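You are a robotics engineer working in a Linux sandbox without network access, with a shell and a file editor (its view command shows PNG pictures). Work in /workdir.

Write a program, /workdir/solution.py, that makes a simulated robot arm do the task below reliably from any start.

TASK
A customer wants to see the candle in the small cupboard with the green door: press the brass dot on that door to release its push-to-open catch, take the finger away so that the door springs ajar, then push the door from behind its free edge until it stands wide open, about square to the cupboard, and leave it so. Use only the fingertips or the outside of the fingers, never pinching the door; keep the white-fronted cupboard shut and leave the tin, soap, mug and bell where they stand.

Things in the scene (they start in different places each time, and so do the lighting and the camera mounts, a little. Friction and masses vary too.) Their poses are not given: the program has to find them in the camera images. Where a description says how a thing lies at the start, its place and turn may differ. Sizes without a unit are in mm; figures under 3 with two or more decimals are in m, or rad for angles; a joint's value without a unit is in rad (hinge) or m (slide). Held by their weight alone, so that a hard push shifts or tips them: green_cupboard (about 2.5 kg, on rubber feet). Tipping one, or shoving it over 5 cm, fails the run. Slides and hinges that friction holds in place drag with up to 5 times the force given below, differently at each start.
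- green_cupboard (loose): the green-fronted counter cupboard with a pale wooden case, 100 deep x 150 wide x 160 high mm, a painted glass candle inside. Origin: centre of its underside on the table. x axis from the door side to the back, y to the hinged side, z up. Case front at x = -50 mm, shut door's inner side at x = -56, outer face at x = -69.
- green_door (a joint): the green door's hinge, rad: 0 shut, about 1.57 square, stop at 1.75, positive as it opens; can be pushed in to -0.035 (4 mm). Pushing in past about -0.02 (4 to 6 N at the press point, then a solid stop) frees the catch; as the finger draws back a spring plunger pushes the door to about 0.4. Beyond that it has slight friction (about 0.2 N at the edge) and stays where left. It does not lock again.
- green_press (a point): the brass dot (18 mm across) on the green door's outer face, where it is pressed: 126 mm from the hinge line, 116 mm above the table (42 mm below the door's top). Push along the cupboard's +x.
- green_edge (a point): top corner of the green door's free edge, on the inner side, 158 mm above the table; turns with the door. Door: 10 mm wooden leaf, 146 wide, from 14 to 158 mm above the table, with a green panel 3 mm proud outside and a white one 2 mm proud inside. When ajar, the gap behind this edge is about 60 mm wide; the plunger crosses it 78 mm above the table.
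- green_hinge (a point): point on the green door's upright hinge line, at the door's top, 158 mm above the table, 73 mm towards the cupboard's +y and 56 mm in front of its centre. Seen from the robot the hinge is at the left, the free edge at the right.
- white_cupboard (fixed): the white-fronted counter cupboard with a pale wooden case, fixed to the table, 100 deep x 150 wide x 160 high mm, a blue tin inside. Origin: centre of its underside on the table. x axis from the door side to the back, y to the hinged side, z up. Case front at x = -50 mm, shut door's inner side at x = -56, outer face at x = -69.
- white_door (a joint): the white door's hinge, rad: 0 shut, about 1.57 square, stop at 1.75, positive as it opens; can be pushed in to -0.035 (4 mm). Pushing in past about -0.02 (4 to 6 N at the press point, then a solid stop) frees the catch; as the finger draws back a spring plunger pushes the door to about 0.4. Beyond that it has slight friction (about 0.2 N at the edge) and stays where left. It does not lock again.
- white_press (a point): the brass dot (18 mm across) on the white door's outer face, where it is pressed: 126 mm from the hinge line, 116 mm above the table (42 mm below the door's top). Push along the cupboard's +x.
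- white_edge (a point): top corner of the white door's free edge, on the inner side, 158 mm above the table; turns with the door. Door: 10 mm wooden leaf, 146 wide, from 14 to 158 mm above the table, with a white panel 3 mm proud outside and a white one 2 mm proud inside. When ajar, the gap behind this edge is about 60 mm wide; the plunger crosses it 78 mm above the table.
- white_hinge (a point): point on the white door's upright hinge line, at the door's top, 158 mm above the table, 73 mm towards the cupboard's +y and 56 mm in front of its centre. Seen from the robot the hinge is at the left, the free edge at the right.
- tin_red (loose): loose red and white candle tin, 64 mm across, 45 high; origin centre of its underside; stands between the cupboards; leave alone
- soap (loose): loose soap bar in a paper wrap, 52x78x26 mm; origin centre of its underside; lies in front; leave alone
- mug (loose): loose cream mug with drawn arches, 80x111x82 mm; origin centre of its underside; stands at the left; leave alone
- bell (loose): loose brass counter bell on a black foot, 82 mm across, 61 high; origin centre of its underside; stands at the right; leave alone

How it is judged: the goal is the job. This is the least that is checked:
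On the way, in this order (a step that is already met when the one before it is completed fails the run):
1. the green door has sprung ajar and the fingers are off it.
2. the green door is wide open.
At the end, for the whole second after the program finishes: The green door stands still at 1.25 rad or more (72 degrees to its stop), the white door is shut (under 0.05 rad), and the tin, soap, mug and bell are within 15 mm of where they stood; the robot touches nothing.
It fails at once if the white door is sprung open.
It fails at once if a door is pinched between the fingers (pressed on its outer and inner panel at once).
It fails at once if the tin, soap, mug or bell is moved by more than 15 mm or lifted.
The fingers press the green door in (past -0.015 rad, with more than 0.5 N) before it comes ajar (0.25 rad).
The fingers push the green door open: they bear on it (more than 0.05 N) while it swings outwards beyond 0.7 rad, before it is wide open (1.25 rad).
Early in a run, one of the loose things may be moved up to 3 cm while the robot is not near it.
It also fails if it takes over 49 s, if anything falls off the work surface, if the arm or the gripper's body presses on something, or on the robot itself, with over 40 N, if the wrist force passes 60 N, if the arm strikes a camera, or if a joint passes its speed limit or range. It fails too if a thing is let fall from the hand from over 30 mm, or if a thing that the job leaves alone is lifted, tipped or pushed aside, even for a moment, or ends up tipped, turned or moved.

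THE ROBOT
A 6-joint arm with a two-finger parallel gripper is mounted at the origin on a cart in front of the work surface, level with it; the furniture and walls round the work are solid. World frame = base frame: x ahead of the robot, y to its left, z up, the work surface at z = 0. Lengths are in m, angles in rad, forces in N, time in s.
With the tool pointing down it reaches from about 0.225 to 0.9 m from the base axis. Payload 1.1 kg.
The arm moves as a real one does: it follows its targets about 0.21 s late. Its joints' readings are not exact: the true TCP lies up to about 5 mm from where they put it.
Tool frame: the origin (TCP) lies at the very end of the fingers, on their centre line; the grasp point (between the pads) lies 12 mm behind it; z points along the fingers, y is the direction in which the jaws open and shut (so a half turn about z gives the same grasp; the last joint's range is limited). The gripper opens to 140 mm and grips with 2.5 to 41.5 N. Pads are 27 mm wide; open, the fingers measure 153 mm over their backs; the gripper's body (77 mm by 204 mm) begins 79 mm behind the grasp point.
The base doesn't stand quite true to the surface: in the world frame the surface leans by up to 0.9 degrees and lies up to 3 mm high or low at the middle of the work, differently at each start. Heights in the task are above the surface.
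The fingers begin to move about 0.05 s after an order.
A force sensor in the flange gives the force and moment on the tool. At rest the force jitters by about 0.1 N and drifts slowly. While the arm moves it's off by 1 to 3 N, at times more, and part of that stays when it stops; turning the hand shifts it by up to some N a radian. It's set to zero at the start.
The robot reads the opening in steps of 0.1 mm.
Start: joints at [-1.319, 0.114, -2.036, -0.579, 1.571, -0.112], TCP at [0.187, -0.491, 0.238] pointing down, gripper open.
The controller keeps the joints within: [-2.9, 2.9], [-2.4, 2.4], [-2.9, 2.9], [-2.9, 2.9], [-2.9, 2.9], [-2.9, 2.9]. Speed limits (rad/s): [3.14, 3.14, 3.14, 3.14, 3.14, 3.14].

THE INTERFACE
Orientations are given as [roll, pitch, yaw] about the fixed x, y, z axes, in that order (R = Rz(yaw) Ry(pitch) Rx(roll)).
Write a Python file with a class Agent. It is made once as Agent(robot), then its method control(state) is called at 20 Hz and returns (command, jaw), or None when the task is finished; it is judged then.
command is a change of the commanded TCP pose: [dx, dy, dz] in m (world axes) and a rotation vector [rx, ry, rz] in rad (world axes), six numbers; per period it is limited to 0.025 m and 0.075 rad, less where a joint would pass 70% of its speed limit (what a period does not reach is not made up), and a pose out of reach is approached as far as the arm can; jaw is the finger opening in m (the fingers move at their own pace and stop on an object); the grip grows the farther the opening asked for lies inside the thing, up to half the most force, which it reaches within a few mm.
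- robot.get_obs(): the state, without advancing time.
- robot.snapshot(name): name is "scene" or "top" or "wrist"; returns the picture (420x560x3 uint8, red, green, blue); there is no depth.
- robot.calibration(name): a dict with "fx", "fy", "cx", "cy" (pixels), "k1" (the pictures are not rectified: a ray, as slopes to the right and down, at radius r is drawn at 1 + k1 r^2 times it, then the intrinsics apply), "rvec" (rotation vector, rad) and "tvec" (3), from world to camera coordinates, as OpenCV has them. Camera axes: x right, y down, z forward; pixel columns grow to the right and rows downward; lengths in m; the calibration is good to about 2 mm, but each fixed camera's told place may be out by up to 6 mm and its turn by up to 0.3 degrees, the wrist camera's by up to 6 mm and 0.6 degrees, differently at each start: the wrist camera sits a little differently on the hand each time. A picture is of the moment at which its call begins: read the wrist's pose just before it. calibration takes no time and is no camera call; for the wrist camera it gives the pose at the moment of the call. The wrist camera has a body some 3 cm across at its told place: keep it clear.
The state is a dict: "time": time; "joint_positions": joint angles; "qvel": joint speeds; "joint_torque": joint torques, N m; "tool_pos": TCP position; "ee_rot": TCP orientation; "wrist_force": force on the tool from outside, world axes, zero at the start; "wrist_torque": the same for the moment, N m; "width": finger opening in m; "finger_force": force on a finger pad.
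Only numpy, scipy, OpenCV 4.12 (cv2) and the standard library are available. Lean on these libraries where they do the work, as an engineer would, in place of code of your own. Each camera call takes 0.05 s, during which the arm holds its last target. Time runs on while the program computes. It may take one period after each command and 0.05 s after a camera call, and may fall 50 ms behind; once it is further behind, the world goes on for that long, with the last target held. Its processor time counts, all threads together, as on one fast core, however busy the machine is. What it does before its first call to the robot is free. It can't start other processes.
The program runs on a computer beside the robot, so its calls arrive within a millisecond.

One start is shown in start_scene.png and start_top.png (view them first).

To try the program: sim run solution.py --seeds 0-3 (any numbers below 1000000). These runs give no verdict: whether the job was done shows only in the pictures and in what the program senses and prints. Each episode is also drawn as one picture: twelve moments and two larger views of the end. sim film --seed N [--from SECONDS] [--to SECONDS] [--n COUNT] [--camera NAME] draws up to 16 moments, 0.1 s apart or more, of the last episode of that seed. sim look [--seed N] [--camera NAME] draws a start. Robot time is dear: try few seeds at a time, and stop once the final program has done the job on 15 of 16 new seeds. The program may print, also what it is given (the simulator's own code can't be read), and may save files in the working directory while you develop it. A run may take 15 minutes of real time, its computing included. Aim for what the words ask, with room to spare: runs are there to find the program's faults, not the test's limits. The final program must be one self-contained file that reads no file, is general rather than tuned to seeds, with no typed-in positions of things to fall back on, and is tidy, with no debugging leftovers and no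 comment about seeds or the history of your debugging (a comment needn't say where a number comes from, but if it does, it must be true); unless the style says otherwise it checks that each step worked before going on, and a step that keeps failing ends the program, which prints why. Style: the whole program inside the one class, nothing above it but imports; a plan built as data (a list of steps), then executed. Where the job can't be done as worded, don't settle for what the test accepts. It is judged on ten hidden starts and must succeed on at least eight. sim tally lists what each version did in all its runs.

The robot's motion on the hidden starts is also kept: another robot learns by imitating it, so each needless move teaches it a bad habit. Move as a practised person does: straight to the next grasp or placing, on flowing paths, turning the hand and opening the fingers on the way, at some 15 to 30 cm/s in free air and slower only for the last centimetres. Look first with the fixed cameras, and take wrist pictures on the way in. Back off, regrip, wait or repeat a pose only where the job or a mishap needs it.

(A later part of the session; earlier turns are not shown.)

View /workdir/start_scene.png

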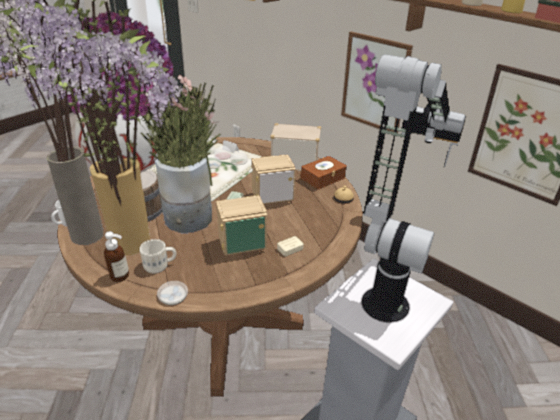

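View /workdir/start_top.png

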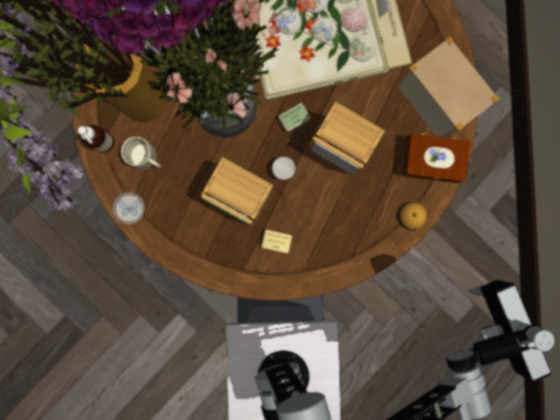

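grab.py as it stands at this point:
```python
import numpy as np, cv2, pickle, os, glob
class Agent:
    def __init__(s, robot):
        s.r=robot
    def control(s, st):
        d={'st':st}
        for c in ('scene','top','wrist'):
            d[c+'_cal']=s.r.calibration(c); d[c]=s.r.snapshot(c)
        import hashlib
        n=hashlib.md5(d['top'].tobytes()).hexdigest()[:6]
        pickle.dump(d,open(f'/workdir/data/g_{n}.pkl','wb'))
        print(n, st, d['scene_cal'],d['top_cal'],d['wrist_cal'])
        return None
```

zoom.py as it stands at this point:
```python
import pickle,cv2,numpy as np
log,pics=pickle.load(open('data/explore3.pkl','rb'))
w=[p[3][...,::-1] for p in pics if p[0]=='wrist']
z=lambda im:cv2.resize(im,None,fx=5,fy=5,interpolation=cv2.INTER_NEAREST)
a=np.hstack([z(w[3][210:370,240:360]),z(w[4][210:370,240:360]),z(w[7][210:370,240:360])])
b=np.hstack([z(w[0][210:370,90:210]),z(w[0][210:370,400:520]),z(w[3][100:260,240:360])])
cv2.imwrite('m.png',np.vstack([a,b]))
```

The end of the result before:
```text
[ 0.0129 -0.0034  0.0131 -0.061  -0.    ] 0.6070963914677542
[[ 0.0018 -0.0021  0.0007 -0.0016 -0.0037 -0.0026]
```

```bash
cd /workdir; cat > solution.py <<'E'
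import cv2
import numpy as np
from scipy.interpolate import BSpline
from scipy.optimize import least_squares
from scipy.spatial.transform import Rotation


class Agent:
    """Opens the green push-to-open cupboard with the gripper kept shut.

    A hand pose is (x, y, z, tilt, yaw); tilt swings the fingertips forward from
    straight down. A cupboard frame is (x, y, z, yaw). Waypoints are
    (x, y, z, tilt) in the green cupboard's frame, with the hand facing it.
    """

    # The cupboard, in its own frame.
    TOP = 0.160
    HINGE = np.array([-0.056, 0.073])
    DOT = np.array([-0.0695, -0.053, 0.116])
    PANEL = np.array([[x, y, z] for x in (-0.069, -0.066)
                      for y in (-0.066, 0.066) for z in (0.022, 0.150)])
    SQUARE = np.pi / 2

    # The hand: outline (x, z) of a pad and the leading edge of the shut fingertips.
    PAD = np.array([[-0.013, -0.0034], [0.013, -0.0034], [0.013, -0.061], [-0.013, -0.061]])
    TIP = np.array([0.012, 0.0, -0.001])

    # Motion.
    PERIOD = 0.05
    SPEED_UP, SLOW_DOWN = 0.7, 0.45
    TURN_RADIUS = 0.25      # metres of path that a radian of turning counts for
    PRESS_TILT = 0.38
    CREEP = 0.015
    STANDOFF = 0.007
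    STROKE = 0.0033         # from felt contact to between the catch's release and its stop
    TOUCH_FORCE, STOP_FORCE, BUMP_FORCE = 2.2, 8.0, 12.0
    OVER, BEHIND = 0.190, 0.130     # fingertip heights: crossing the door, pushing it
    TRIES = 3

    def __init__(self, robot):
        self.robot = robot
        self.state = None
        self.target = None          # the commanded hand pose
        self.speed = 0.0
        self.command_time = 0.0
        self.forces = []
        self.camera_shift = np.zeros(3)     # wrist camera: true minus told place, tool frame
        self.fix = None             # latest measured frame of the green cupboard
        self.frame = None           # the frame steered by, which eases towards the fix
        self.dot_seen = False
        self.angle = 0.0            # last measured door angle
        self.angle_seen = False
        self.stroke = self.STROKE
        self.commands = self.execute(self.make_plan())

    def control(self, state):
        self.state = state
        self.forces.append(np.asarray(state["wrist_force"]))
        return next(self.commands, None)

    # ------------------------------------------------------------------ plan

    def make_plan(self):
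        """The steps. `do` moves and `check` looks; each gives a fault or None.

        After a fault the plan goes on from the step named in `redo`.
        """
        y, tilt = self.DOT[1], self.PRESS_TILT
        x, _, z, _ = self.before_dot(0.0)
        return [
            dict(name="survey", check=self.survey),
            dict(name="come into view", do=self.glide, speed=0.28, leave=0.18,
                 via=lambda: [(x - 0.11, y, z + 0.10, 0.7 * tilt), (x - 0.065, y, z + 0.040, tilt)],
                 watch=self.locate_door, check=self.check_dot_seen),
            dict(name="close in", do=self.glide, speed=0.18, leave=self.CREEP,
                 via=lambda: [(x - 0.040, y, z + 0.003, tilt), self.before_dot(self.STANDOFF)],
                 watch=self.locate_door, redo="come into view"),
            dict(name="press the dot", do=self.press, redo="come into view"),
            dict(name="let the door spring", do=self.glide, speed=0.18, leave=0.15,
                 via=lambda: [(x - 0.045, y, z, tilt), (x - 0.075, y, z + 0.015, 0.8 * tilt),
                              (x - 0.075, y, 0.165, 0.6 * tilt)],
                 check=self.check_ajar, redo="come into view"),
            dict(name="reach behind the door", do=self.glide, speed=0.16, leave=0.08,
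                 via=self.path_into_gap, redo="reach behind the door"),
            dict(name="swing the door", do=self.glide, speed=0.16, leave=0.02,
                 via=self.path_of_swing, redo="lift clear"),
            dict(name="lift clear", do=self.glide, speed=0.18, leave=0.0,
                 via=self.path_clear, check=self.check_wide_open, redo="reach behind the door"),
        ]

    def execute(self, plan):
        names = [step["name"] for step in plan]
        faults = dict.fromkeys(names, 0)
        self.target = self.measured_pose()
        index = 0
        while index < len(plan):
            step = plan[index]
            fault = (yield from step["do"](step)) if "do" in step else None
            if not fault and "check" in step:
                fault = step["check"]()
            if not fault:
                index += 1
                continue
            faults[step["name"]] += 1
            print(f"{step['name']}: {fault}")
            yield from self.halt()
            if faults[step["name"]] >= self.TRIES:
                print(f"Giving up: '{step['name']}' failed {self.TRIES} times.")
                return
            index = names.index(step.get("redo", step["name"]))
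        print(f"Done: the green door stands open at {self.angle:.2f} rad.")

    def before_dot(self, gap):
        """Waypoint that holds the fingertips' leading edge `gap` in front of the dot."""
        tip = self.attitude(self.PRESS_TILT, 0.0).apply(self.TIP)
        return np.append(self.DOT - tip - [gap, 0.0, 0.0], self.PRESS_TILT)

    def behind_door(self, angle, gap, radius, z):
        """Waypoint `gap` behind the inner side of the door at `angle`, `radius` from the hinge."""
        c, s = np.cos(angle), np.sin(angle)
        x, y = self.HINGE + gap * np.array([c, -s]) - radius * np.array([s, c])
        return x, y, z, 0.0

    def path_into_gap(self):
        """Over the door's top and down into the middle of the gap behind its free edge."""
        gap = min(0.004 + 0.066 * np.tan(min(self.angle, 1.0) / 1.0), 0.032)
        x, y, _, tilt = self.in_frame(self.leg_start)
        return [(x, y, self.OVER + 0.005, 0.7 * tilt),
                self.behind_door(self.angle, gap, 0.128, self.OVER + 0.008),
                self.behind_door(self.angle, gap, 0.128, self.OVER - 0.020),
                self.behind_door(self.angle, gap, 0.128, self.BEHIND + 0.004)]

    def path_of_swing(self):
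        """Round the hinge, the outside of the fingers bearing on the door's inner side."""
        return [self.behind_door(a, 0.013 * np.cos(a) + 0.009 * np.sin(a), 0.124, self.BEHIND)
                for a in np.linspace(min(self.angle, self.SQUARE), self.SQUARE, 7)]

    def path_clear(self):
        """Off the door and up, to where the wrist camera looks down on it."""
        x, y, _, _ = self.in_frame(self.leg_start)
        return [(x, y - 0.008, self.BEHIND + 0.015, 0.0), (x, y - 0.008, self.OVER + 0.030, 0.0)]

    # ---------------------------------------------------------------- motion

    @staticmethod
    def attitude(tilt, yaw):
        return Rotation.from_euler("xyz", [np.pi, -tilt, yaw])

    @staticmethod
    def to_world(frame, points):
        return Rotation.from_euler("z", frame[3]).apply(points) + frame[:3]

    def in_frame(self, pose):
        """A hand pose as a waypoint."""
        place = Rotation.from_euler("z", -self.frame[3]).apply(pose[:3] - self.frame[:3])
        return np.append(place, pose[3])

    def pose_at(self, waypoint):
        return np.r_[self.to_world(self.frame, waypoint[:3]), waypoint[3], self.frame[3]]

    def measured_pose(self):
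        _, pitch, yaw = self.state["ee_rot"]
        return np.r_[self.state["tool_pos"], -pitch, yaw]

    def force_change(self):
        """The wrist force against its recent level, which removes the sensor's drift."""
        return self.forces[-1] - np.median(self.forces[-9:-2] or self.forces, axis=0)

    def command(self, pose):
        """The order that takes the target towards `pose` within one period's limits."""
        change = pose - self.target
        excess = max(1.0, np.linalg.norm(change[:3]) / 0.024, np.linalg.norm(change[3:]) / 0.072)
        old, self.target = self.target, self.target + change / excess
        turn = self.attitude(*self.target[3:]) * self.attitude(*old[3:]).inv()
        self.command_time = self.robot.get_obs()["time"]
        return np.r_[self.target[:3] - old[:3], turn.as_rotvec()], 0.0

    def halt(self):
        """Stop where the hand is and take up its measured pose as the target."""
        self.speed = 0.0
        stop = self.measured_pose()
        for _ in range(10):
            yield self.command(stop)
        self.target = self.measured_pose()

    def glide(self, step):
        """Follow a spline over the step's waypoints, which move with the cupboard's frame."""
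        self.leg_start = self.target
        count = len(step["via"]()) + 1
        degree = min(3, count - 1)
        knots = np.r_[[0.0] * degree, np.linspace(0, 1, count - degree + 1), [1.0] * degree]
        grid = np.linspace(0, 1, 120)
        basis = BSpline(knots, np.eye(count), degree)
        scale = np.r_[1.0, 1.0, 1.0, self.TURN_RADIUS, self.TURN_RADIUS]
        progress, next_look = 0.0, 0.0
        while progress < 1.0:
            if np.linalg.norm(self.force_change()) > self.BUMP_FORCE:
                return "the hand bumped into something"
            if "watch" in step and self.state["time"] >= next_look and step["watch"]():
                next_look = self.state["time"] + 0.28
            self.frame = self.frame + 0.3 * (self.fix - self.frame)
            poses = np.array([self.leg_start] + [self.pose_at(w) for w in step["via"]()])
            pieces = np.diff(basis(grid) @ poses, axis=0) * scale
            lengths = np.maximum(np.linalg.norm(pieces[:, :3], axis=1),
                                 np.linalg.norm(pieces[:, 3:], axis=1))
            along = np.r_[0.0, np.cumsum(lengths + 1e-9)]
            done = np.interp(progress, grid, along)
            # A picture costs a period; part of it is made up so that the hand keeps its pace.
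            elapsed = np.clip(self.robot.get_obs()["time"] - self.command_time,
                              self.PERIOD, 1.6 * self.PERIOD)
            left = max(along[-1] - done - 0.5 * self.speed * elapsed, 0.0)
            braking = np.sqrt(max(step["leave"], 0.01) ** 2 + 2 * self.SLOW_DOWN * left)
            self.speed = min(step["speed"], self.speed + self.SPEED_UP * elapsed, braking)
            progress = np.interp(done + self.speed * elapsed, along, grid)
            yield self.command(basis(progress) @ poses)
        if step["leave"] == 0.0:
            for _ in range(4):
                yield self.command(self.target)
        return None

    def press(self, step):
        """Creep on to the dot until it is felt, then push in by the catch's stroke."""
        axis = Rotation.from_euler("z", self.frame[3]).apply([1.0, 0.0, 0.0])
        on_dot = self.before_dot(0.0)
        self.speed = 0.0
        gap = self.STANDOFF
        while True:
            miss = self.in_frame(self.measured_pose()) - on_dot
            push = -self.force_change() @ axis
            if push > self.STOP_FORCE or (push > self.TOUCH_FORCE and miss[0] > -self.STANDOFF):
                break
            if miss[0] > 0.008:
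                return "no door was felt at the dot"
            gap -= self.CREEP * self.PERIOD
            yield self.command(self.pose_at(self.before_dot(gap)))
        if np.hypot(miss[1], miss[2]) > 0.006:
            return "the fingertips are beside the dot"
        unloaded = self.forces[-1] @ axis + push
        bottom = miss[0] + self.stroke
        for _ in range(14):
            depth = self.in_frame(self.measured_pose())[0] - on_dot[0]
            if depth > bottom - 0.0002 or unloaded - self.forces[-1] @ axis > self.STOP_FORCE:
                break
            # The arm gives about a millimetre under the catch's spring.
            gap = max(gap - self.CREEP * self.PERIOD, -bottom - 0.001)
            yield self.command(self.pose_at(self.before_dot(gap)))
        return None

    # ---------------------------------------------------------------- checks

    def check_dot_seen(self):
        return None if self.dot_seen else "the wrist camera finds no green door with a dot"

    def check_ajar(self):
        if not self.measure_angle():
            return "the door is not to be seen"
        if self.angle < 0.2:
            self.stroke += 0.0008
            return f"the door has not sprung ajar ({self.angle:.2f} rad)"
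        return None

    def check_wide_open(self):
        if not self.measure_angle():
            return "the door is not to be seen"
        if self.angle < self.SQUARE - 0.17:
            return f"the door stands at only {self.angle:.2f} rad"
        return None

    # ---------------------------------------------------------------- vision

    def camera(self, name):
        """Calibration with rotation matrix and place added; the wrist's place is corrected."""
        cam = dict(self.robot.calibration(name))
        cam["R"] = Rotation.from_rotvec(cam["rvec"]).as_matrix()
        cam["place"] = -cam["R"].T @ cam["tvec"]
        if name == "wrist":
            cam["place"] += Rotation.from_euler("xyz", self.state["ee_rot"]).apply(self.camera_shift)
        return cam

    @staticmethod
    def project(cam, points):
        local = (points - cam["place"]) @ cam["R"].T
        slopes = local[..., :2] / local[..., 2:]
        slopes = slopes * (1 + cam["k1"] * np.sum(slopes ** 2, axis=-1, keepdims=True))
        return slopes * [cam["fx"], cam["fy"]] + [cam["cx"], cam["cy"]]

    @staticmethod
    def onto_level(cam, pixels, z):
        """Where the pixels' rays meet the level plane at height z."""
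        matrix = np.array([[cam["fx"], 0, cam["cx"]], [0, cam["fy"], cam["cy"]], [0, 0, 1.0]])
        slopes = cv2.undistortPoints(np.float64(pixels)[:, None], matrix,
                                     np.array([cam["k1"], 0, 0, 0]))[:, 0]
        rays = np.c_[slopes, np.ones(len(slopes))] @ cam["R"]
        return cam["place"] + rays * (z - cam["place"][2]) / rays[:, 2:]

    @staticmethod
    def green(picture):
        r, g, b = cv2.split(cv2.GaussianBlur(picture, (3, 3), 0.6).astype(np.float32))
        return np.uint8((g - r > 0.18 * g + 3) & (g > b) & (b > 0.85 * r))

    def survey(self):
        """Find both cupboards from above and take the one whose front is green."""
        views = [(self.camera(name), self.robot.snapshot(name)) for name in ("top", "scene")]
        frames = self.find_cupboards(*views[0])
        if len(frames) < 2:
            return "the top camera does not show two cupboards"
        votes = [sum(self.green_vote(frame, *view) for view in views) for frame in frames]
        self.fix = self.frame = frames[int(np.argmax(votes))]
        if self.state["width"] > 0.1:
            self.calibrate_wrist()
        return None

    def find_cupboards(self, cam, picture):
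        """Frames of the two best matches of a pale wooden top in the rectified top view."""
        cell = 0.004
        xs, ys = np.arange(0.25, 0.85, cell), np.arange(-0.5, 0.5, cell)
        plane = np.stack(np.meshgrid(xs, ys, [self.TOP], indexing="ij"), axis=-1)[:, :, 0]
        flat = np.float32(cv2.remap(picture, np.float32(self.project(cam, plane)), None,
                                    cv2.INTER_LINEAR))
        wood = np.maximum(np.minimum(flat[..., 0], 1.2 * flat[..., 1]) - 0.6 * flat[..., 2], 0)
        u, v = np.mgrid[-28:29, -28:29] * cell
        yaws = np.radians(np.arange(-64, 65, 4))
        scores = []
        for yaw in yaws:
            x, y = u * np.cos(yaw) + v * np.sin(yaw), v * np.cos(yaw) - u * np.sin(yaw)
            beyond = np.maximum(abs(x + 0.008) - 0.058, abs(y) - 0.075)
            inside = np.clip(0.5 - beyond / cell, 0, 1)
            around = (1 - inside) * (beyond < 0.012)
            kernel = np.float32(inside / inside.sum() - around / around.sum())
            scores.append(cv2.filter2D(wood, -1, kernel))
        scores = np.array(scores)
        least = max(0.5 * scores.max(), 25.0)
        frames = []
        while len(frames) < 2 and scores.max() > least:
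            k, i, j = np.unravel_index(scores.argmax(), scores.shape)
            frames.append(np.array([xs[i], ys[j], 0.0, yaws[k]]))
            scores[:, np.linalg.norm(plane - plane[i, j], axis=-1) < 0.12] = 0
        return frames

    def green_vote(self, frame, cam, picture):
        """Green pixels less grey or white ones where this cupboard's front panel is drawn."""
        corners = self.project(cam, self.to_world(frame, self.PANEL))
        area = np.zeros(picture.shape[:2], np.uint8)
        cv2.fillConvexPoly(area, cv2.convexHull(np.int32(np.round(corners))), 1)
        r, g, b = np.float32(picture[area > 0]).T
        green = g - r > 0.1 * g + 2
        grey = (abs(g - r) < 0.07 * g) & (b > 0.85 * g)
        return int(green.sum()) - int(grey.sum())

    def calibrate_wrist(self):
        """Correct the wrist camera's place from where it sees the two dark, open pads."""
        self.state = self.robot.get_obs()
        cam = self.camera("wrist")
        shade = np.log(np.float32(self.robot.snapshot("wrist").max(axis=2)) + 10)
        shade = np.minimum(shade, np.log(90.0)).astype(np.float32)
        hand = Rotation.from_euler("xyz", self.state["ee_rot"])
        pads = [hand.apply(np.insert(self.PAD, 1, side * self.state["width"] / 2, axis=1))
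                + self.state["tool_pos"] for side in (-1, 1)]

        def outlines(shift):
            return np.array([self.project(cam, pad - hand.apply(shift)) for pad in pads])

        shift = np.zeros(3)
        for reach in (24, 5):
            seen = [outline.mean(axis=0) + self.match_dark_shape(shade, outline, reach)
                    for outline in outlines(shift)]
            fit = least_squares(lambda s: (outlines(s).mean(axis=1) - seen).ravel(), shift,
                                x_scale=0.001)
            shift = fit.x
        if abs(shift).max() < 0.009 and abs(fit.fun).max() < 3.0:
            self.camera_shift = shift
        else:
            print("The pads were not recognised; the wrist camera's told place is used.")

    @staticmethod
    def match_dark_shape(shade, outline, reach):
        """Pixel offset at which the outline best encloses something darker than its surround."""
        low = np.int32(outline.min(axis=0)) - 6
        size = np.int32(outline.max(axis=0)) + 7 - low
        shape = np.zeros(size[::-1], np.uint8)
        cv2.fillConvexPoly(shape, np.int32(np.round((outline - low) * 16)), 1, shift=4)
        brush = np.ones((7, 7), np.uint8)
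        outer, inner = cv2.dilate(shape, brush) - shape, shape - cv2.erode(shape, brush)
        kernel = np.float32(outer / outer.sum() - inner / inner.sum())
        (x0, y0), (x1, y1) = low - reach, low + size + reach
        score = cv2.matchTemplate(shade[y0:y1, x0:x1], kernel, cv2.TM_CCORR)
        return np.array(cv2.minMaxLoc(score)[3]) - reach

    def locate_door(self):
        """Fit the shut door's panel and dot in a wrist picture. Says whether one was taken."""
        cam = self.camera("wrist")
        dot = self.to_world(self.fix, self.DOT)
        u, v = self.project(cam, dot)
        ahead = -self.in_frame(cam["place"][[0, 1, 2, 2]])[0] + self.DOT[0]
        if not (90 < u < 480 and 40 < v < 300 and ahead > 0.035
                and np.linalg.norm(dot - cam["place"]) < 0.42):
            return False
        picture = self.robot.snapshot("wrist")
        outline, spot = self.panel_outline(picture)
        if outline is None:
            return True

        def residuals(p):
            # The lean, about the dot, takes up that of the table and of the camera.
            panel = Rotation.from_rotvec([p[4], p[5], 0]).apply(self.PANEL - self.DOT) + self.DOT
            drawn = self.project(cam, self.to_world(p, np.vstack([panel, self.DOT])))
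            hull = drawn[cv2.convexHull(np.float32(drawn[:-1]), returnPoints=False)[:, 0]]
            sides = np.roll(hull, -1, axis=0) - hull
            normals = sides[:, ::-1] * [1, -1] / np.linalg.norm(sides, axis=1, keepdims=True)
            outside = np.max(outline @ normals.T - np.sum(hull * normals, axis=1), axis=1)
            return np.r_[outside + 0.5, 3 * (drawn[-1] - spot), p[2] / 0.004, p[4:] / 0.004]

        level = self.to_world(self.fix, self.DOT)[2]
        guess = np.r_[self.fix, 0.0, 0.0]
        guess[:3] += self.onto_level(cam, [spot], level)[0] - dot
        fit = least_squares(residuals, guess, loss="soft_l1", x_scale=[1, 1, 1, 10, 10, 10],
                            ftol=1e-4, max_nfev=25)
        if (np.percentile(abs(fit.fun), 80) < 1.5 and abs(fit.x[2]) < 0.02
                and np.linalg.norm(fit.x[:2] - self.fix[:2]) < 0.06):
            self.fix, self.dot_seen = fit.x[:4], True
        return True

    def panel_outline(self, picture):
        """Outline points of the largest green patch and the centre of the dot in it."""
        contours, tree = cv2.findContours(self.green(picture), cv2.RETR_CCOMP, cv2.CHAIN_APPROX_NONE)
        areas = np.array([cv2.contourArea(c) for c in contours])
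        if not len(areas) or areas.max() < 1000:
            return None, None
        holes = areas * (tree[0, :, 3] == areas.argmax())
        if holes.max() < 25:
            return None, None
        moments = cv2.moments(contours[holes.argmax()])
        points = contours[areas.argmax()][::4, 0]
        within = np.all((points > 1) & (points < np.array(picture.shape[1::-1]) - 2), axis=1)
        return np.float64(points[within]), np.array([moments["m10"], moments["m01"]]) / moments["m00"]

    def measure_angle(self):
        """Door angle from the green panel's top edge in a wrist picture. Says if it was seen.

        Laid on to the level of that edge, the rest of the panel falls on its outer side,
        so the edge is the green with the least angle about the hinge.
        """
        cam = self.camera("wrist")
        mask = self.green(self.robot.snapshot("wrist"))
        _, labels = cv2.connectedComponents(cv2.dilate(mask, np.ones((5, 5), np.uint8)))
        rows, columns = np.nonzero(mask)
        if len(rows) < 40:
            return False
        points = self.onto_level(cam, np.c_[columns, rows], self.frame[2] + self.PANEL[:, 2].max())
        local = Rotation.from_euler("z", -self.frame[3]).apply(points - self.frame[:3])
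        x, y = (local[:, :2] - self.HINGE).T
        radius, bearing = np.hypot(x, y), np.arctan2(-x, -y)
        swept = (radius > 0.06) & (radius < 0.14) & (bearing > 0.0) & (bearing < 2.0)
        if swept.sum() < 40:
            return False
        patches = labels[rows, columns]
        panel = swept & (patches == np.bincount(patches[swept]).argmax())
        angles = bearing[panel] - np.arcsin(0.010 / radius[panel])
        self.angle = float(np.sort(angles)[min(20, len(angles) // 2)])
        return True
E
cat > offline.py <<'E'
import pickle,numpy as np,time,glob
from solution import Agent
np.set_printoptions(precision=4,suppress=True,linewidth=200)
class Rb:
    def __init__(s,d): s.d=d
    def calibration(s,n): return s.d[n+'_cal']
    def snapshot(s,n): return s.d[n]
    def get_obs(s): return s.d['st']
if __name__=='__main__':
 for n in '6676cc 97c735 5862bd afa3f7 38ef8b 9a5c50 99ab2b 7566e6'.split():
    d=pickle.load(open(f'data/g_{n}.pkl','rb'));a=Agent(Rb(d));a.state=d['st'];t=time.process_time();a.survey();t=time.process_time()-t
    V=[(a.camera(c),d[c]) for c in('top','scene')]
    print(n,round(t,3),a.fix,a.camera_shift*1000,[[a.green_vote(f,*v) for v in V] for f in a.find_cupboards(*V[0])])
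 log,pics=pickle.load(open('data/explore3.pkl','rb'));w=[p for p in pics if p[0]=='wrist'];f0=a.fix
 for i,(_,st,k,im) in enumerate(w[1:]):
    a.robot=Rb(dict(st=st,wrist=im,wrist_cal=k));a.state=st;t=time.process_time()
    if i<3: a.fix=a.frame=f0;print(a.locate_door(),a.fix,time.process_time()-t);a.frame=a.fix
    t=time.process_time();print(a.measure_angle(),a.angle,time.process_time()-t)
E
python3 offline.py
```

```text
6676cc 0.124 [0.51   0.256  0.     0.2094] [ 2.151  -1.418   0.7237] [[108, 543], [-22, -51]]
97c735 0.117 [ 0.658  -0.152   0.      0.6981] [ 1.1579  3.9471 -0.2743] [[-21, -1013], [0, 5]]
5862bd 0.117 [ 0.518   0.052   0.     -0.5585] [ 3.2098 -0.8521 -1.6302] [[0, 1029], [-250, -642]]
afa3f7 0.101 [ 0.622   0.228   0.     -0.2094] [-2.452  -0.0695 -5.5207] [[116, 1020], [-189, -471]]
38ef8b 0.096 [ 0.642  -0.192   0.     -0.0698] [-5.4288 -1.2719 -3.1604] [[284, 577], [-25, -1153]]
9a5c50 0.092 [0.55  0.264 0.    0.   ] [-0.8591 -1.5966  3.8462] [[43, 863], [-12, -298]]
99ab2b 0.093 [ 0.642  -0.228   0.     -0.3491] [-1.1123  1.4534  0.6426] [[346, 139], [-93, -760]]
7566e6 0.093 [ 0.554   0.044   0.     -0.1396] [-1.3865  0.1259  1.6146] [[75, 820], [0, -182]]
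True [ 0.5746  0.0396 -0.0078 -0.1442] 0.014305039000000352
True 0.0035321976691310986 0.006138073999999882
True [ 0.5743  0.0393 -0.0054 -0.1452] 0.01126002299999973
True 0.004821409778052579 0.00683522599999975
True [ 0.5742  0.0391 -0.0045 -0.1443] 0.012708858999999961
True 0.003943917940668798 0.00624946599999987
True -0.03537009894929702 0.005579723999999953
True 0.3363276887438599 0.005721635000000003
True 0.3467139929297443 0.00493675299999996
False 0.3467139929297443 0.004110609000000043
```

```bash
cd /workdir; cat > fake.py <<'E'
import numpy as np,io,contextlib,cv2
from scipy.spatial.transform import Rotation as R
from solution import Agent
np.set_printoptions(precision=3,suppress=True,linewidth=200)
def ik(p,Rm):
    z=Rm[:,2];w=p-.233*z;r=np.hypot(*w[:2]);q1=np.arctan2(w[1],w[0])-np.arcsin(.0587/r)
    Z=R.from_euler('z',q1).as_matrix();zl=Z.T@z;wl=Z.T@w
    t=np.arctan2(zl[0],-zl[2]);a4=np.pi/2-t
    a=np.array([wl[0]-.1538*np.sin(a4),wl[2]-.2455-.1538*np.cos(a4)]);d=np.linalg.norm(a)
    q3=-np.arccos(np.clip((d*d-.4368**2-.3802**2)/(2*.4368*.3802),-1,1))
    q2=np.arctan2(*a)-np.arctan2(.3802*np.sin(-q3),.4368+.3802*np.cos(q3))
    return np.array([q1,q2,q3,a4-q2+q3,np.arccos(zl[1])])
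class Rb:
    def __init__(s):
        s.t=0;s.c=np.array([.187,-.491,.238]);s.R=Agent.attitude(0,-1.207);s.p=s.c.copy();s.Rp=s.R;s.h=[(s.c,s.R)]*3;s.F=np.zeros(3)
    def tick(s):
        s.h.append((s.c,s.R));s.t+=.05
        s.p=s.p+.33*(.2*s.h[-1][0]+.8*s.h[-2][0]-s.p);s.Rp=R.from_rotvec(.33*(s.h[-2][1]*s.Rp.inv()).as_rotvec())*s.Rp
    def get_obs(s): return dict(time=s.t,tool_pos=s.p,ee_rot=s.Rp.as_euler('xyz'),wrist_force=s.F,width=0)
def run(true,th=.34,err=np.zeros(4)):
    rb=Rb();L=[];ph=[0]
    class A(Agent):
        def survey(s): s.fix=s.frame=true+err
        def locate_door(s):
            if np.linalg.norm(rb.p[:2]-s.to_world(true,s.DOT)[:2])>.2: return False
            s.fix=true;s.dot_seen=True;rb.tick();return True
        def measure_angle(s): s.angle=th if not ph[0] else 1.57;ph[0]+=1;rb.tick();return True
    a=A(rb)
    while True:
        c=a.control(rb.get_obs())
        if c is None:break
        q0=ik(rb.c,rb.R.as_matrix());rb.c=rb.c+c[0][:3];rb.R=R.from_rotvec(c[0][3:])*rb.R;q=ik(rb.c,rb.R.as_matrix());rb.tick()
        Z=R.from_euler('z',-true[3]);loc=Z.apply(rb.p-true[:3]);tip=Z.apply(rb.p+rb.Rp.apply(a.TIP)-true[:3])
        rb.F=Z.inv().apply([-min(5,max(0,tip[0]+.0695)*4000),0,0])*(ph[0]==0)
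        L.append(np.r_[rb.t,loc,-rb.Rp.as_euler('xyz')[1],q,abs(q-q0).max()/.05/3.14,ph[0],tip[0]])
    return np.array(L)
if __name__=='__main__':
  for f in([.47,.05,0,0],[.48,.05,0,.5],[.48,.05,0,-.6],[.48,.25,0,.4],[.48,.25,0,-.5],[.66,-.15,0,.7],[.52,-.18,0,.5],[.64,-.23,0,-.5],[.52,-.18,0,-.5]):
    L=run(np.array(f));print(f,'T',L[-1,0].round(1),'q3',L[:,7].min().round(2),'at',L[L[:,7].argmin(),0].round(1),'q4',L[:,8].min().round(2),'spd',L[:,10].max().round(2),'at',L[L[:,10].argmax(),0].round(1))
  L=run(np.array([.52,.05,0,0]));v=np.linalg.norm(np.diff(L[:,1:4],axis=0),axis=1)/np.diff(L[:,0])
  for l,vv in zip(L[1::2],v[::2]):
    x,y=l[1:3]-Agent.HINGE;th=.34
    print(l[0].round(2),l[1:4]*1000,l[4].round(2),'behind',round(1000*(x*np.cos(th)-y*np.sin(th))),'v',vv.round(3),l[10].round(2))
E
python3 fake.py
```

```text
Done: the green door stands open at 1.57 rad.
[0.47, 0.05, 0, 0] T 7.8 q3 -2.91 at 2.2 q4 -2.0 spd 1.04 at 2.0
Done: the green door stands open at 1.57 rad.
[0.48, 0.05, 0, 0.5] T 7.6 q3 -2.73 at 6.6 q4 -1.62 spd 0.63 at 2.0
Done: the green door stands open at 1.57 rad.
[0.48, 0.05, 0, -0.6] T 8.1 q3 -2.77 at 2.6 q4 -1.75 spd 0.83 at 2.4
Done: the green door stands open at 1.57 rad.
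[0.48, 0.25, 0, 0.4] T 8.3 q3 -2.75 at 2.3 q4 -1.83 spd 0.81 at 5.1
Done: the green door stands open at 1.57 rad.
[0.48, 0.25, 0, -0.5] T 8.8 q3 -2.71 at 2.0 q4 -1.42 spd 0.45 at 5.6
Done: the green door stands open at 1.57 rad.
[0.66, -0.15, 0, 0.7] T 7.7 q3 -2.16 at 6.7 q4 -1.01 spd 0.29 at 4.5
Done: the green door stands open at 1.57 rad.
[0.52, -0.18, 0, 0.5] T 7.5 q3 -2.5 at 6.5 q4 -1.21 spd 0.34 at 4.3
Done: the green door stands open at 1.57 rad.
[0.64, -0.23, 0, -0.5] T 7.5 q3 -2.4 at 1.6 q4 -1.6 spd 0.67 at 4.3
Done: the green door stands open at 1.57 rad.
[0.52, -0.18, 0, -0.5] T 7.4 q3 -2.73 at 1.8 q4 -1.83 spd 0.82 at 4.2
Done: the green door stands open at 1.57 rad.
0.1 [-332.751 -540.149  237.952] 0.0 behind -56 v 0.015 0.06
0.2 [-331.394 -535.517  237.689] 0.0 behind -57 v 0.061 0.11
0.3 [-328.449 -525.497  237.107] 0.01 behind -57 v 0.12 0.16
0.4 [-323.684 -509.367  236.14 ] 0.02 behind -58 v 0.185 0.2
0.5 [-317.228 -487.664  234.777] 0.03 behind -59 v 0.237 0.19
0.6 [-309.883 -463.182  233.157] 0.04 behind -61 v 0.261 0.18
0.7 [-302.091 -437.467  231.353] 0.06 behind -62 v 0.271 0.17
0.8 [-294.048 -411.222  229.392] 0.07 behind -63 v 0.276 0.16
0.9 [-285.836 -384.764  227.275] 0.09 behind -64 v 0.278 0.15
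1.0 [-277.483 -358.24   224.994] 0.1 behind -65 v 0.279 0.17
1.1 [-268.996 -331.72   222.532] 0.12 behind -66 v 0.28 0.19
1.2 [-260.365 -305.24   219.863] 0.14 behind -67 v 0.28 0.2
1.3 [-251.573 -278.827  216.959] 0.15 behind -67 v 0.28 0.22
1.4 [-242.595 -252.504  213.777] 0.17 behind -67 v 0.28 0.24
1.5 [-233.398 -226.299  210.262] 0.19 behind -67 v 0.28 0.25
1.6 [-223.934 -200.249  206.341] 0.21 behind -67 v 0.28 0.26
1.7 [-214.134 -174.409  201.902] 0.23 behind -67 v 0.28 0.27
1.85 [-200.534 -140.711  195.019] 0.25 behind -65 v 0.274 0.35
1.95 [-189.559 -116.205  188.567] 0.28 behind -63 v 0.277 0.45
2.1 [-173.612  -85.47   177.565] 0.31 behind -58 v 0.225 0.86
2.2 [-161.43   -69.002  166.82 ] 0.34 behind -52 v 0.222 0.48
2.35 [-146.494  -57.813  150.75 ] 0.37 behind -42 v 0.175 0.31
2.45 [-134.749  -55.161  138.051] 0.37 behind -32 v 0.175 0.23
2.6 [-117.563  -53.65   123.64 ] 0.38 behind -16 v 0.138 0.16
2.7 [-106.186  -53.292  117.41 ] 0.38 behind -5 v 0.122 0.06
2.8 [-97.328 -53.131 113.856] 0.38 behind 3 v 0.086 0.03
2.95 [-90.448 -53.039 111.613] 0.38 behind 10 v 0.034 0.01
3.05 [-87.955 -53.018 111.066] 0.38 behind 12 v 0.023 0.01
3.15 [-86.009 -53.008 110.82 ] 0.38 behind 14 v 0.019 0.01
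3.25 [-84.309 -53.004 110.71 ] 0.38 behind 15 v 0.017 0.01
3.35 [-82.719 -53.002 110.661] 0.38 behind 17 v 0.016 0.01
3.45 [-81.179 -53.001 110.638] 0.38 behind 18 v 0.015 0.01
3.55 [-79.661 -53.    110.628] 0.38 behind 20 v 0.015 0.01
3.65 [-78.152 -53.    110.624] 0.38 behind 21 v 0.015 0.01
3.75 [-76.731 -53.    110.622] 0.38 behind 22 v 0.014 0.0
3.85 [-76.091 -53.    110.621] 0.38 behind 23 v 0.004 0.03
3.95 [-78.309 -53.    110.655] 0.38 behind 21 v 0.033 0.09
4.05 [-85.657 -53.    111.004] 0.38 behind 14 v 0.088 0.13
4.15 [-98.295 -53.    112.47 ] 0.37 behind 2 v 0.138 0.18
4.25 [-113.405  -53.     116.048] 0.36 behind -12 v 0.16 0.36
4.35 [-128.449  -53.     122.955] 0.34 behind -26 v 0.167 0.61
4.45 [-140.82   -53.     134.038] 0.31 behind -38 v 0.166 0.66
4.55 [-148.586  -53.     148.023] 0.27 behind -45 v 0.156 0.21
4.7 [-151.84   -53.065  164.917] 0.23 behind -48 v 0.135 0.45
4.8 [-146.426  -53.366  177.045] 0.19 behind -43 v 0.134 0.28
4.9 [-135.764  -53.88   185.328] 0.15 behind -33 v 0.137 0.2
5.0 [-122.221  -54.513  189.544] 0.11 behind -20 v 0.144 0.18
5.1 [-107.475  -55.197  190.107] 0.08 behind -6 v 0.149 0.17
5.2 [-93.292 -55.852 186.302] 0.04 behind 8 v 0.146 0.16
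5.3 [-83.097 -56.322 176.958] 0.02 behind 18 v 0.138 0.16
5.4 [-77.609 -56.575 164.095] 0.01 behind 23 v 0.141 0.16
5.5 [-75.022 -56.695 151.119] 0.0 behind 25 v 0.128 0.11
5.6 [-74.155 -56.538 141.698] 0.0 behind 26 v 0.079 0.08
5.7 [-78.833 -53.324 136.058] 0.0 behind 21 v 0.09 0.12
5.8 [-88.813 -48.255 132.787] 0.0 behind 10 v 0.124 0.11
5.9 [-101.365  -42.446  131.251] 0.0 behind -4 v 0.143 0.11
6.0 [-114.616  -35.428  130.562] 0.0 behind -19 v 0.152 0.09
6.1 [-127.506  -26.862  130.252] 0.0 behind -34 v 0.156 0.09
6.2 [-139.462  -16.738  130.113] 0.0 behind -49 v 0.157 0.11
6.3 [-150.085   -5.134  130.051] 0.0 behind -63 v 0.157 0.12
6.4 [-159.144    7.763  130.023] 0.0 behind -75 v 0.158 0.13
6.5 [-166.49    21.704  130.01 ] 0.0 behind -87 v 0.158 0.14
6.6 [-171.971   35.633  130.005] 0.0 behind -97 v 0.145 0.1
6.7 [-175.649   47.363  130.002] 0.0 behind -104 v 0.115 0.06
6.8 [-177.896   55.707  130.001] 0.0 behind -109 v 0.077 0.02
6.9 [-179.056   59.767  131.222] 0.0 behind -112 v 0.036 0.13
7.0 [-179.576   60.154  137.1  ] 0.0 behind -112 v 0.073 0.24
7.1 [-179.81    59.103  148.595] 0.0 behind -112 v 0.128 0.26
7.2 [-179.915   57.92   163.647] 0.0 behind -112 v 0.157 0.25
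7.3 [-179.962   57.037  179.83 ] 0.0 behind -112 v 0.161 0.18
7.4 [-179.983   56.509  194.358] 0.0 behind -111 v 0.139 0.12
7.5 [-179.992   56.235  205.662] 0.0 behind -111 v 0.104 0.06
7.6 [-179.997   56.106  213.062] 0.0 behind -111 v 0.064 0.01
7.7 [-179.998   56.047  216.876] 0.0 behind -111 v 0.031 0.0
7.8 [-179.999   56.021  218.598] 0.0 behind -111 v 0.014 0.0
```

```bash
cd /workdir; python3 - <<'E'
s=open('solution.py').read()
s=s.replace("PRESS_TILT = 0.38","PRESS_TILT = 0.33")
s=s.replace("""via=lambda: [(x - 0.11, y, z + 0.10, 0.7 * tilt), (x - 0.065, y, z + 0.040, tilt)],""","""via=lambda: [(x - 0.110, y, z + 0.105, 0.5 * tilt),
                              (x - 0.070, y, z + 0.045, 0.8 * tilt)],""")
s=s.replace("""[(x - 0.045, y, z, tilt), (x - 0.075, y, z + 0.015, 0.8 * tilt),
                              (x - 0.075, y, 0.165, 0.6 * tilt)]""","""[(x - 0.045, y, z, 0.8 * tilt), (x - 0.072, y, z + 0.015, 0.55 * tilt),
                              (x - 0.072, y, 0.165, 0.4 * tilt)]""")
s=s.replace("""    # Motion.
""","""    # The arm: shoulder height, sideways offset, upper arm, forearm, wrist offset, hand.
    ARM = (0.2455, 0.0587, 0.4368, 0.3802, 0.1538, 0.233)
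    JOINT_STEP = 0.095      # per period, below the rate at which the controller cuts an order

    # Motion.
""")
s=s.replace("""    def command(self, pose):""","""    def arm_joints(self, pose):
        \"\"\"Base, shoulder, elbow and first wrist angle for a hand pose.\"\"\"
        height, aside, upper, fore, offset, hand = self.ARM
        pointing = self.attitude(*pose[3:]).apply([0.0, 0.0, 1.0])
        wrist = pose[:3] - hand * pointing
        base = np.arctan2(wrist[1], wrist[0]) - np.arcsin(aside / np.hypot(*wrist[:2]))
        radial = np.array([np.cos(base), np.sin(base), 0.0])
        lean = np.arctan2(pointing @ radial, -pointing[2])
        out, up = wrist @ radial - offset * np.cos(lean), wrist[2] - height - offset * np.sin(lean)
        fold = np.arccos(np.clip((out ** 2 + up ** 2 - upper ** 2 - fore ** 2) / (2 * upper * fore), -1, 1))
        shoulder = np.arctan2(out, up) - np.arctan2(fore * np.sin(fold), upper + fore * np.cos(fold))
        return np.array([base, shoulder, -fold, np.pi / 2 - lean - shoulder - fold])

    def command(self, pose):""")
s=s.replace("""        excess = max(1.0, np.linalg.norm(change[:3]) / 0.024, np.linalg.norm(change[3:]) / 0.072)
""","""        excess = max(1.0, np.linalg.norm(change[:3]) / 0.024, np.linalg.norm(change[3:]) / 0.072,
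                     abs(self.arm_joints(pose) - self.arm_joints(self.target)).max() / self.JOINT_STEP)
""")
s=s.replace("np.tan(min(self.angle, 1.0) / 1.0)","np.tan(min(self.angle, 1.0))")
s=s.replace("        self.angle_seen = False\n","        self.leg_start = None       # the target when the present glide began\n")
open('solution.py','w').write(s)
E
python3 fake.py | grep -v Done | head -9
cat > mkdbg.py <<'E'
s=open('solution.py').read().replace('class Agent:','class Base:')
s+='''

import pickle
class Proxy:
    def __init__(s,r): s.r=r; s.pics=[]
    def get_obs(s): return s.r.get_obs()
    def calibration(s,n): return s.r.calibration(n)
    def snapshot(s,n):
        st,k=s.r.get_obs(),s.r.calibration(n); im=s.r.snapshot(n); s.pics.append((n,st,k,im)); return im
class Agent(Base):
    def __init__(s,r):
        super().__init__(Proxy(r)); s.log=[]; s.leg=''; s.ev=[]
    def glide(s,step):
        s.leg=step['name']; return (yield from super().glide(step))
    def press(s,step):
        s.leg=step['name']; return (yield from super().press(step))
    def locate_door(s):
        r=super().locate_door()
        if r: s.ev.append((round(s.state['time'],2),'fix',s.fix.round(4).tolist()))
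        return r
    def survey(s):
        r=super().survey(); s.ev.append(('survey',s.fix.round(3).tolist(),(s.camera_shift*1000).round(1).tolist())); return r
    def measure_angle(s):
        r=super().measure_angle(); s.ev.append((round(s.state['time'],2),'angle',r,round(s.angle,3))); return r
    def control(s,st):
        c=super().control(st)
        s.log.append(dict(st,leg=s.leg,target=s.target.copy(),frame=s.frame))
        if s.leg=='press the dot' and s.log[-2]['leg']!=s.leg: pass
        if c is None:
            for n in('top','scene'): s.robot.snapshot(n)
            import hashlib
            n=hashlib.md5(s.robot.pics[0][3].tobytes()).hexdigest()[:6]
            pickle.dump((s.log,s.robot.pics,s.camera_shift),open(f'/workdir/data/r_{n}.pkl','wb'))
            print(n)
            for e in s.ev: print(e)
        return c
'''
open('dbg.py','w').write(s)
E
python3 mkdbg.py; sim run dbg.py --seeds 1-2
```

```text
[0.47, 0.05, 0, 0] T 7.8 q3 -2.84 at 2.3 q4 -1.84 spd 0.61 at 2.3
[0.48, 0.05, 0, 0.5] T 7.6 q3 -2.73 at 6.6 q4 -1.53 spd 0.6 at 2.1
[0.48, 0.05, 0, -0.6] T 8.1 q3 -2.74 at 2.7 q4 -1.65 spd 0.61 at 2.4
[0.48, 0.25, 0, 0.4] T 8.3 q3 -2.68 at 2.2 q4 -1.7 spd 0.61 at 2.8
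[0.48, 0.25, 0, -0.5] T 8.8 q3 -2.66 at 2.0 q4 -1.37 spd 0.44 at 2.5
[0.66, -0.15, 0, 0.7] T 7.7 q3 -2.16 at 6.7 q4 -0.98 spd 0.26 at 4.6
[0.52, -0.18, 0, 0.5] T 7.5 q3 -2.5 at 6.5 q4 -1.18 spd 0.32 at 2.0
[0.64, -0.23, 0, -0.5] T 7.5 q3 -2.33 at 1.9 q4 -1.49 spd 0.48 at 4.3
[0.52, -0.18, 0, -0.5] T 7.4 q3 -2.66 at 1.9 q4 -1.7 spd 0.61 at 1.9
seed 1: ran (6.05 s)
  peaks (forces smoothed over 0.04 s; joint_speed as a share of its limit): {'wrist_N': 2.39, 'joint_speed': 0.24}
  printed:
    come into view: the wrist camera finds no green door with a dot
    come into view: the wrist camera finds no green door with a dot
    come into view: the wrist camera finds no green door with a dot
    Giving up: 'come into view' failed 3 times.
    9048c3
    ('survey', [0.658, -0.152, 0.0, 0.698], [1.2, 3.9, -0.3])
    (2.0, 'fix', [0.658, -0.152, 0.0, 0.6981])
    (2.65, 'fix', [0.658, -0.152, 0.0, 0.6981])
    (2.95, 'fix', [0.658, -0.152, 0.0, 0.6981])
    (3.65, 'fix', [0.658, -0.152, 0.0, 0.6981])
    (3.95, 'fix', [0.658, -0.152, 0.0, 0.6981])
seed 2: ran (9.65 s)
  peaks (forces smoothed over 0.04 s; joint_speed as a share of its limit): {'wrist_N': 6.62, 'joint_speed': 0.39}
  printed:
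    Done: the green door stands open at 1.54 rad.
    d5b0af
    ('survey', [0.518, 0.052, 0.0, -0.559], [3.2, -0.9, -1.6])
    (2.45, 'fix', [0.5257, 0.0605, -0.0058, -0.5727])
    (2.6, 'fix', [0.5254, 0.0593, -0.0046, -0.572])
    (2.9, 'fix', [0.5253, 0.0581, -0.0042, -0.5729])
    (4.95, 'angle', True, 0.39)
    (8.2, 'angle', True, 1.542)
seed 1 drawn, picture: /workdir/pics/film_11_1.png
seed 2 drawn, picture: /workdir/pics/film_11_2.png
2 run
```

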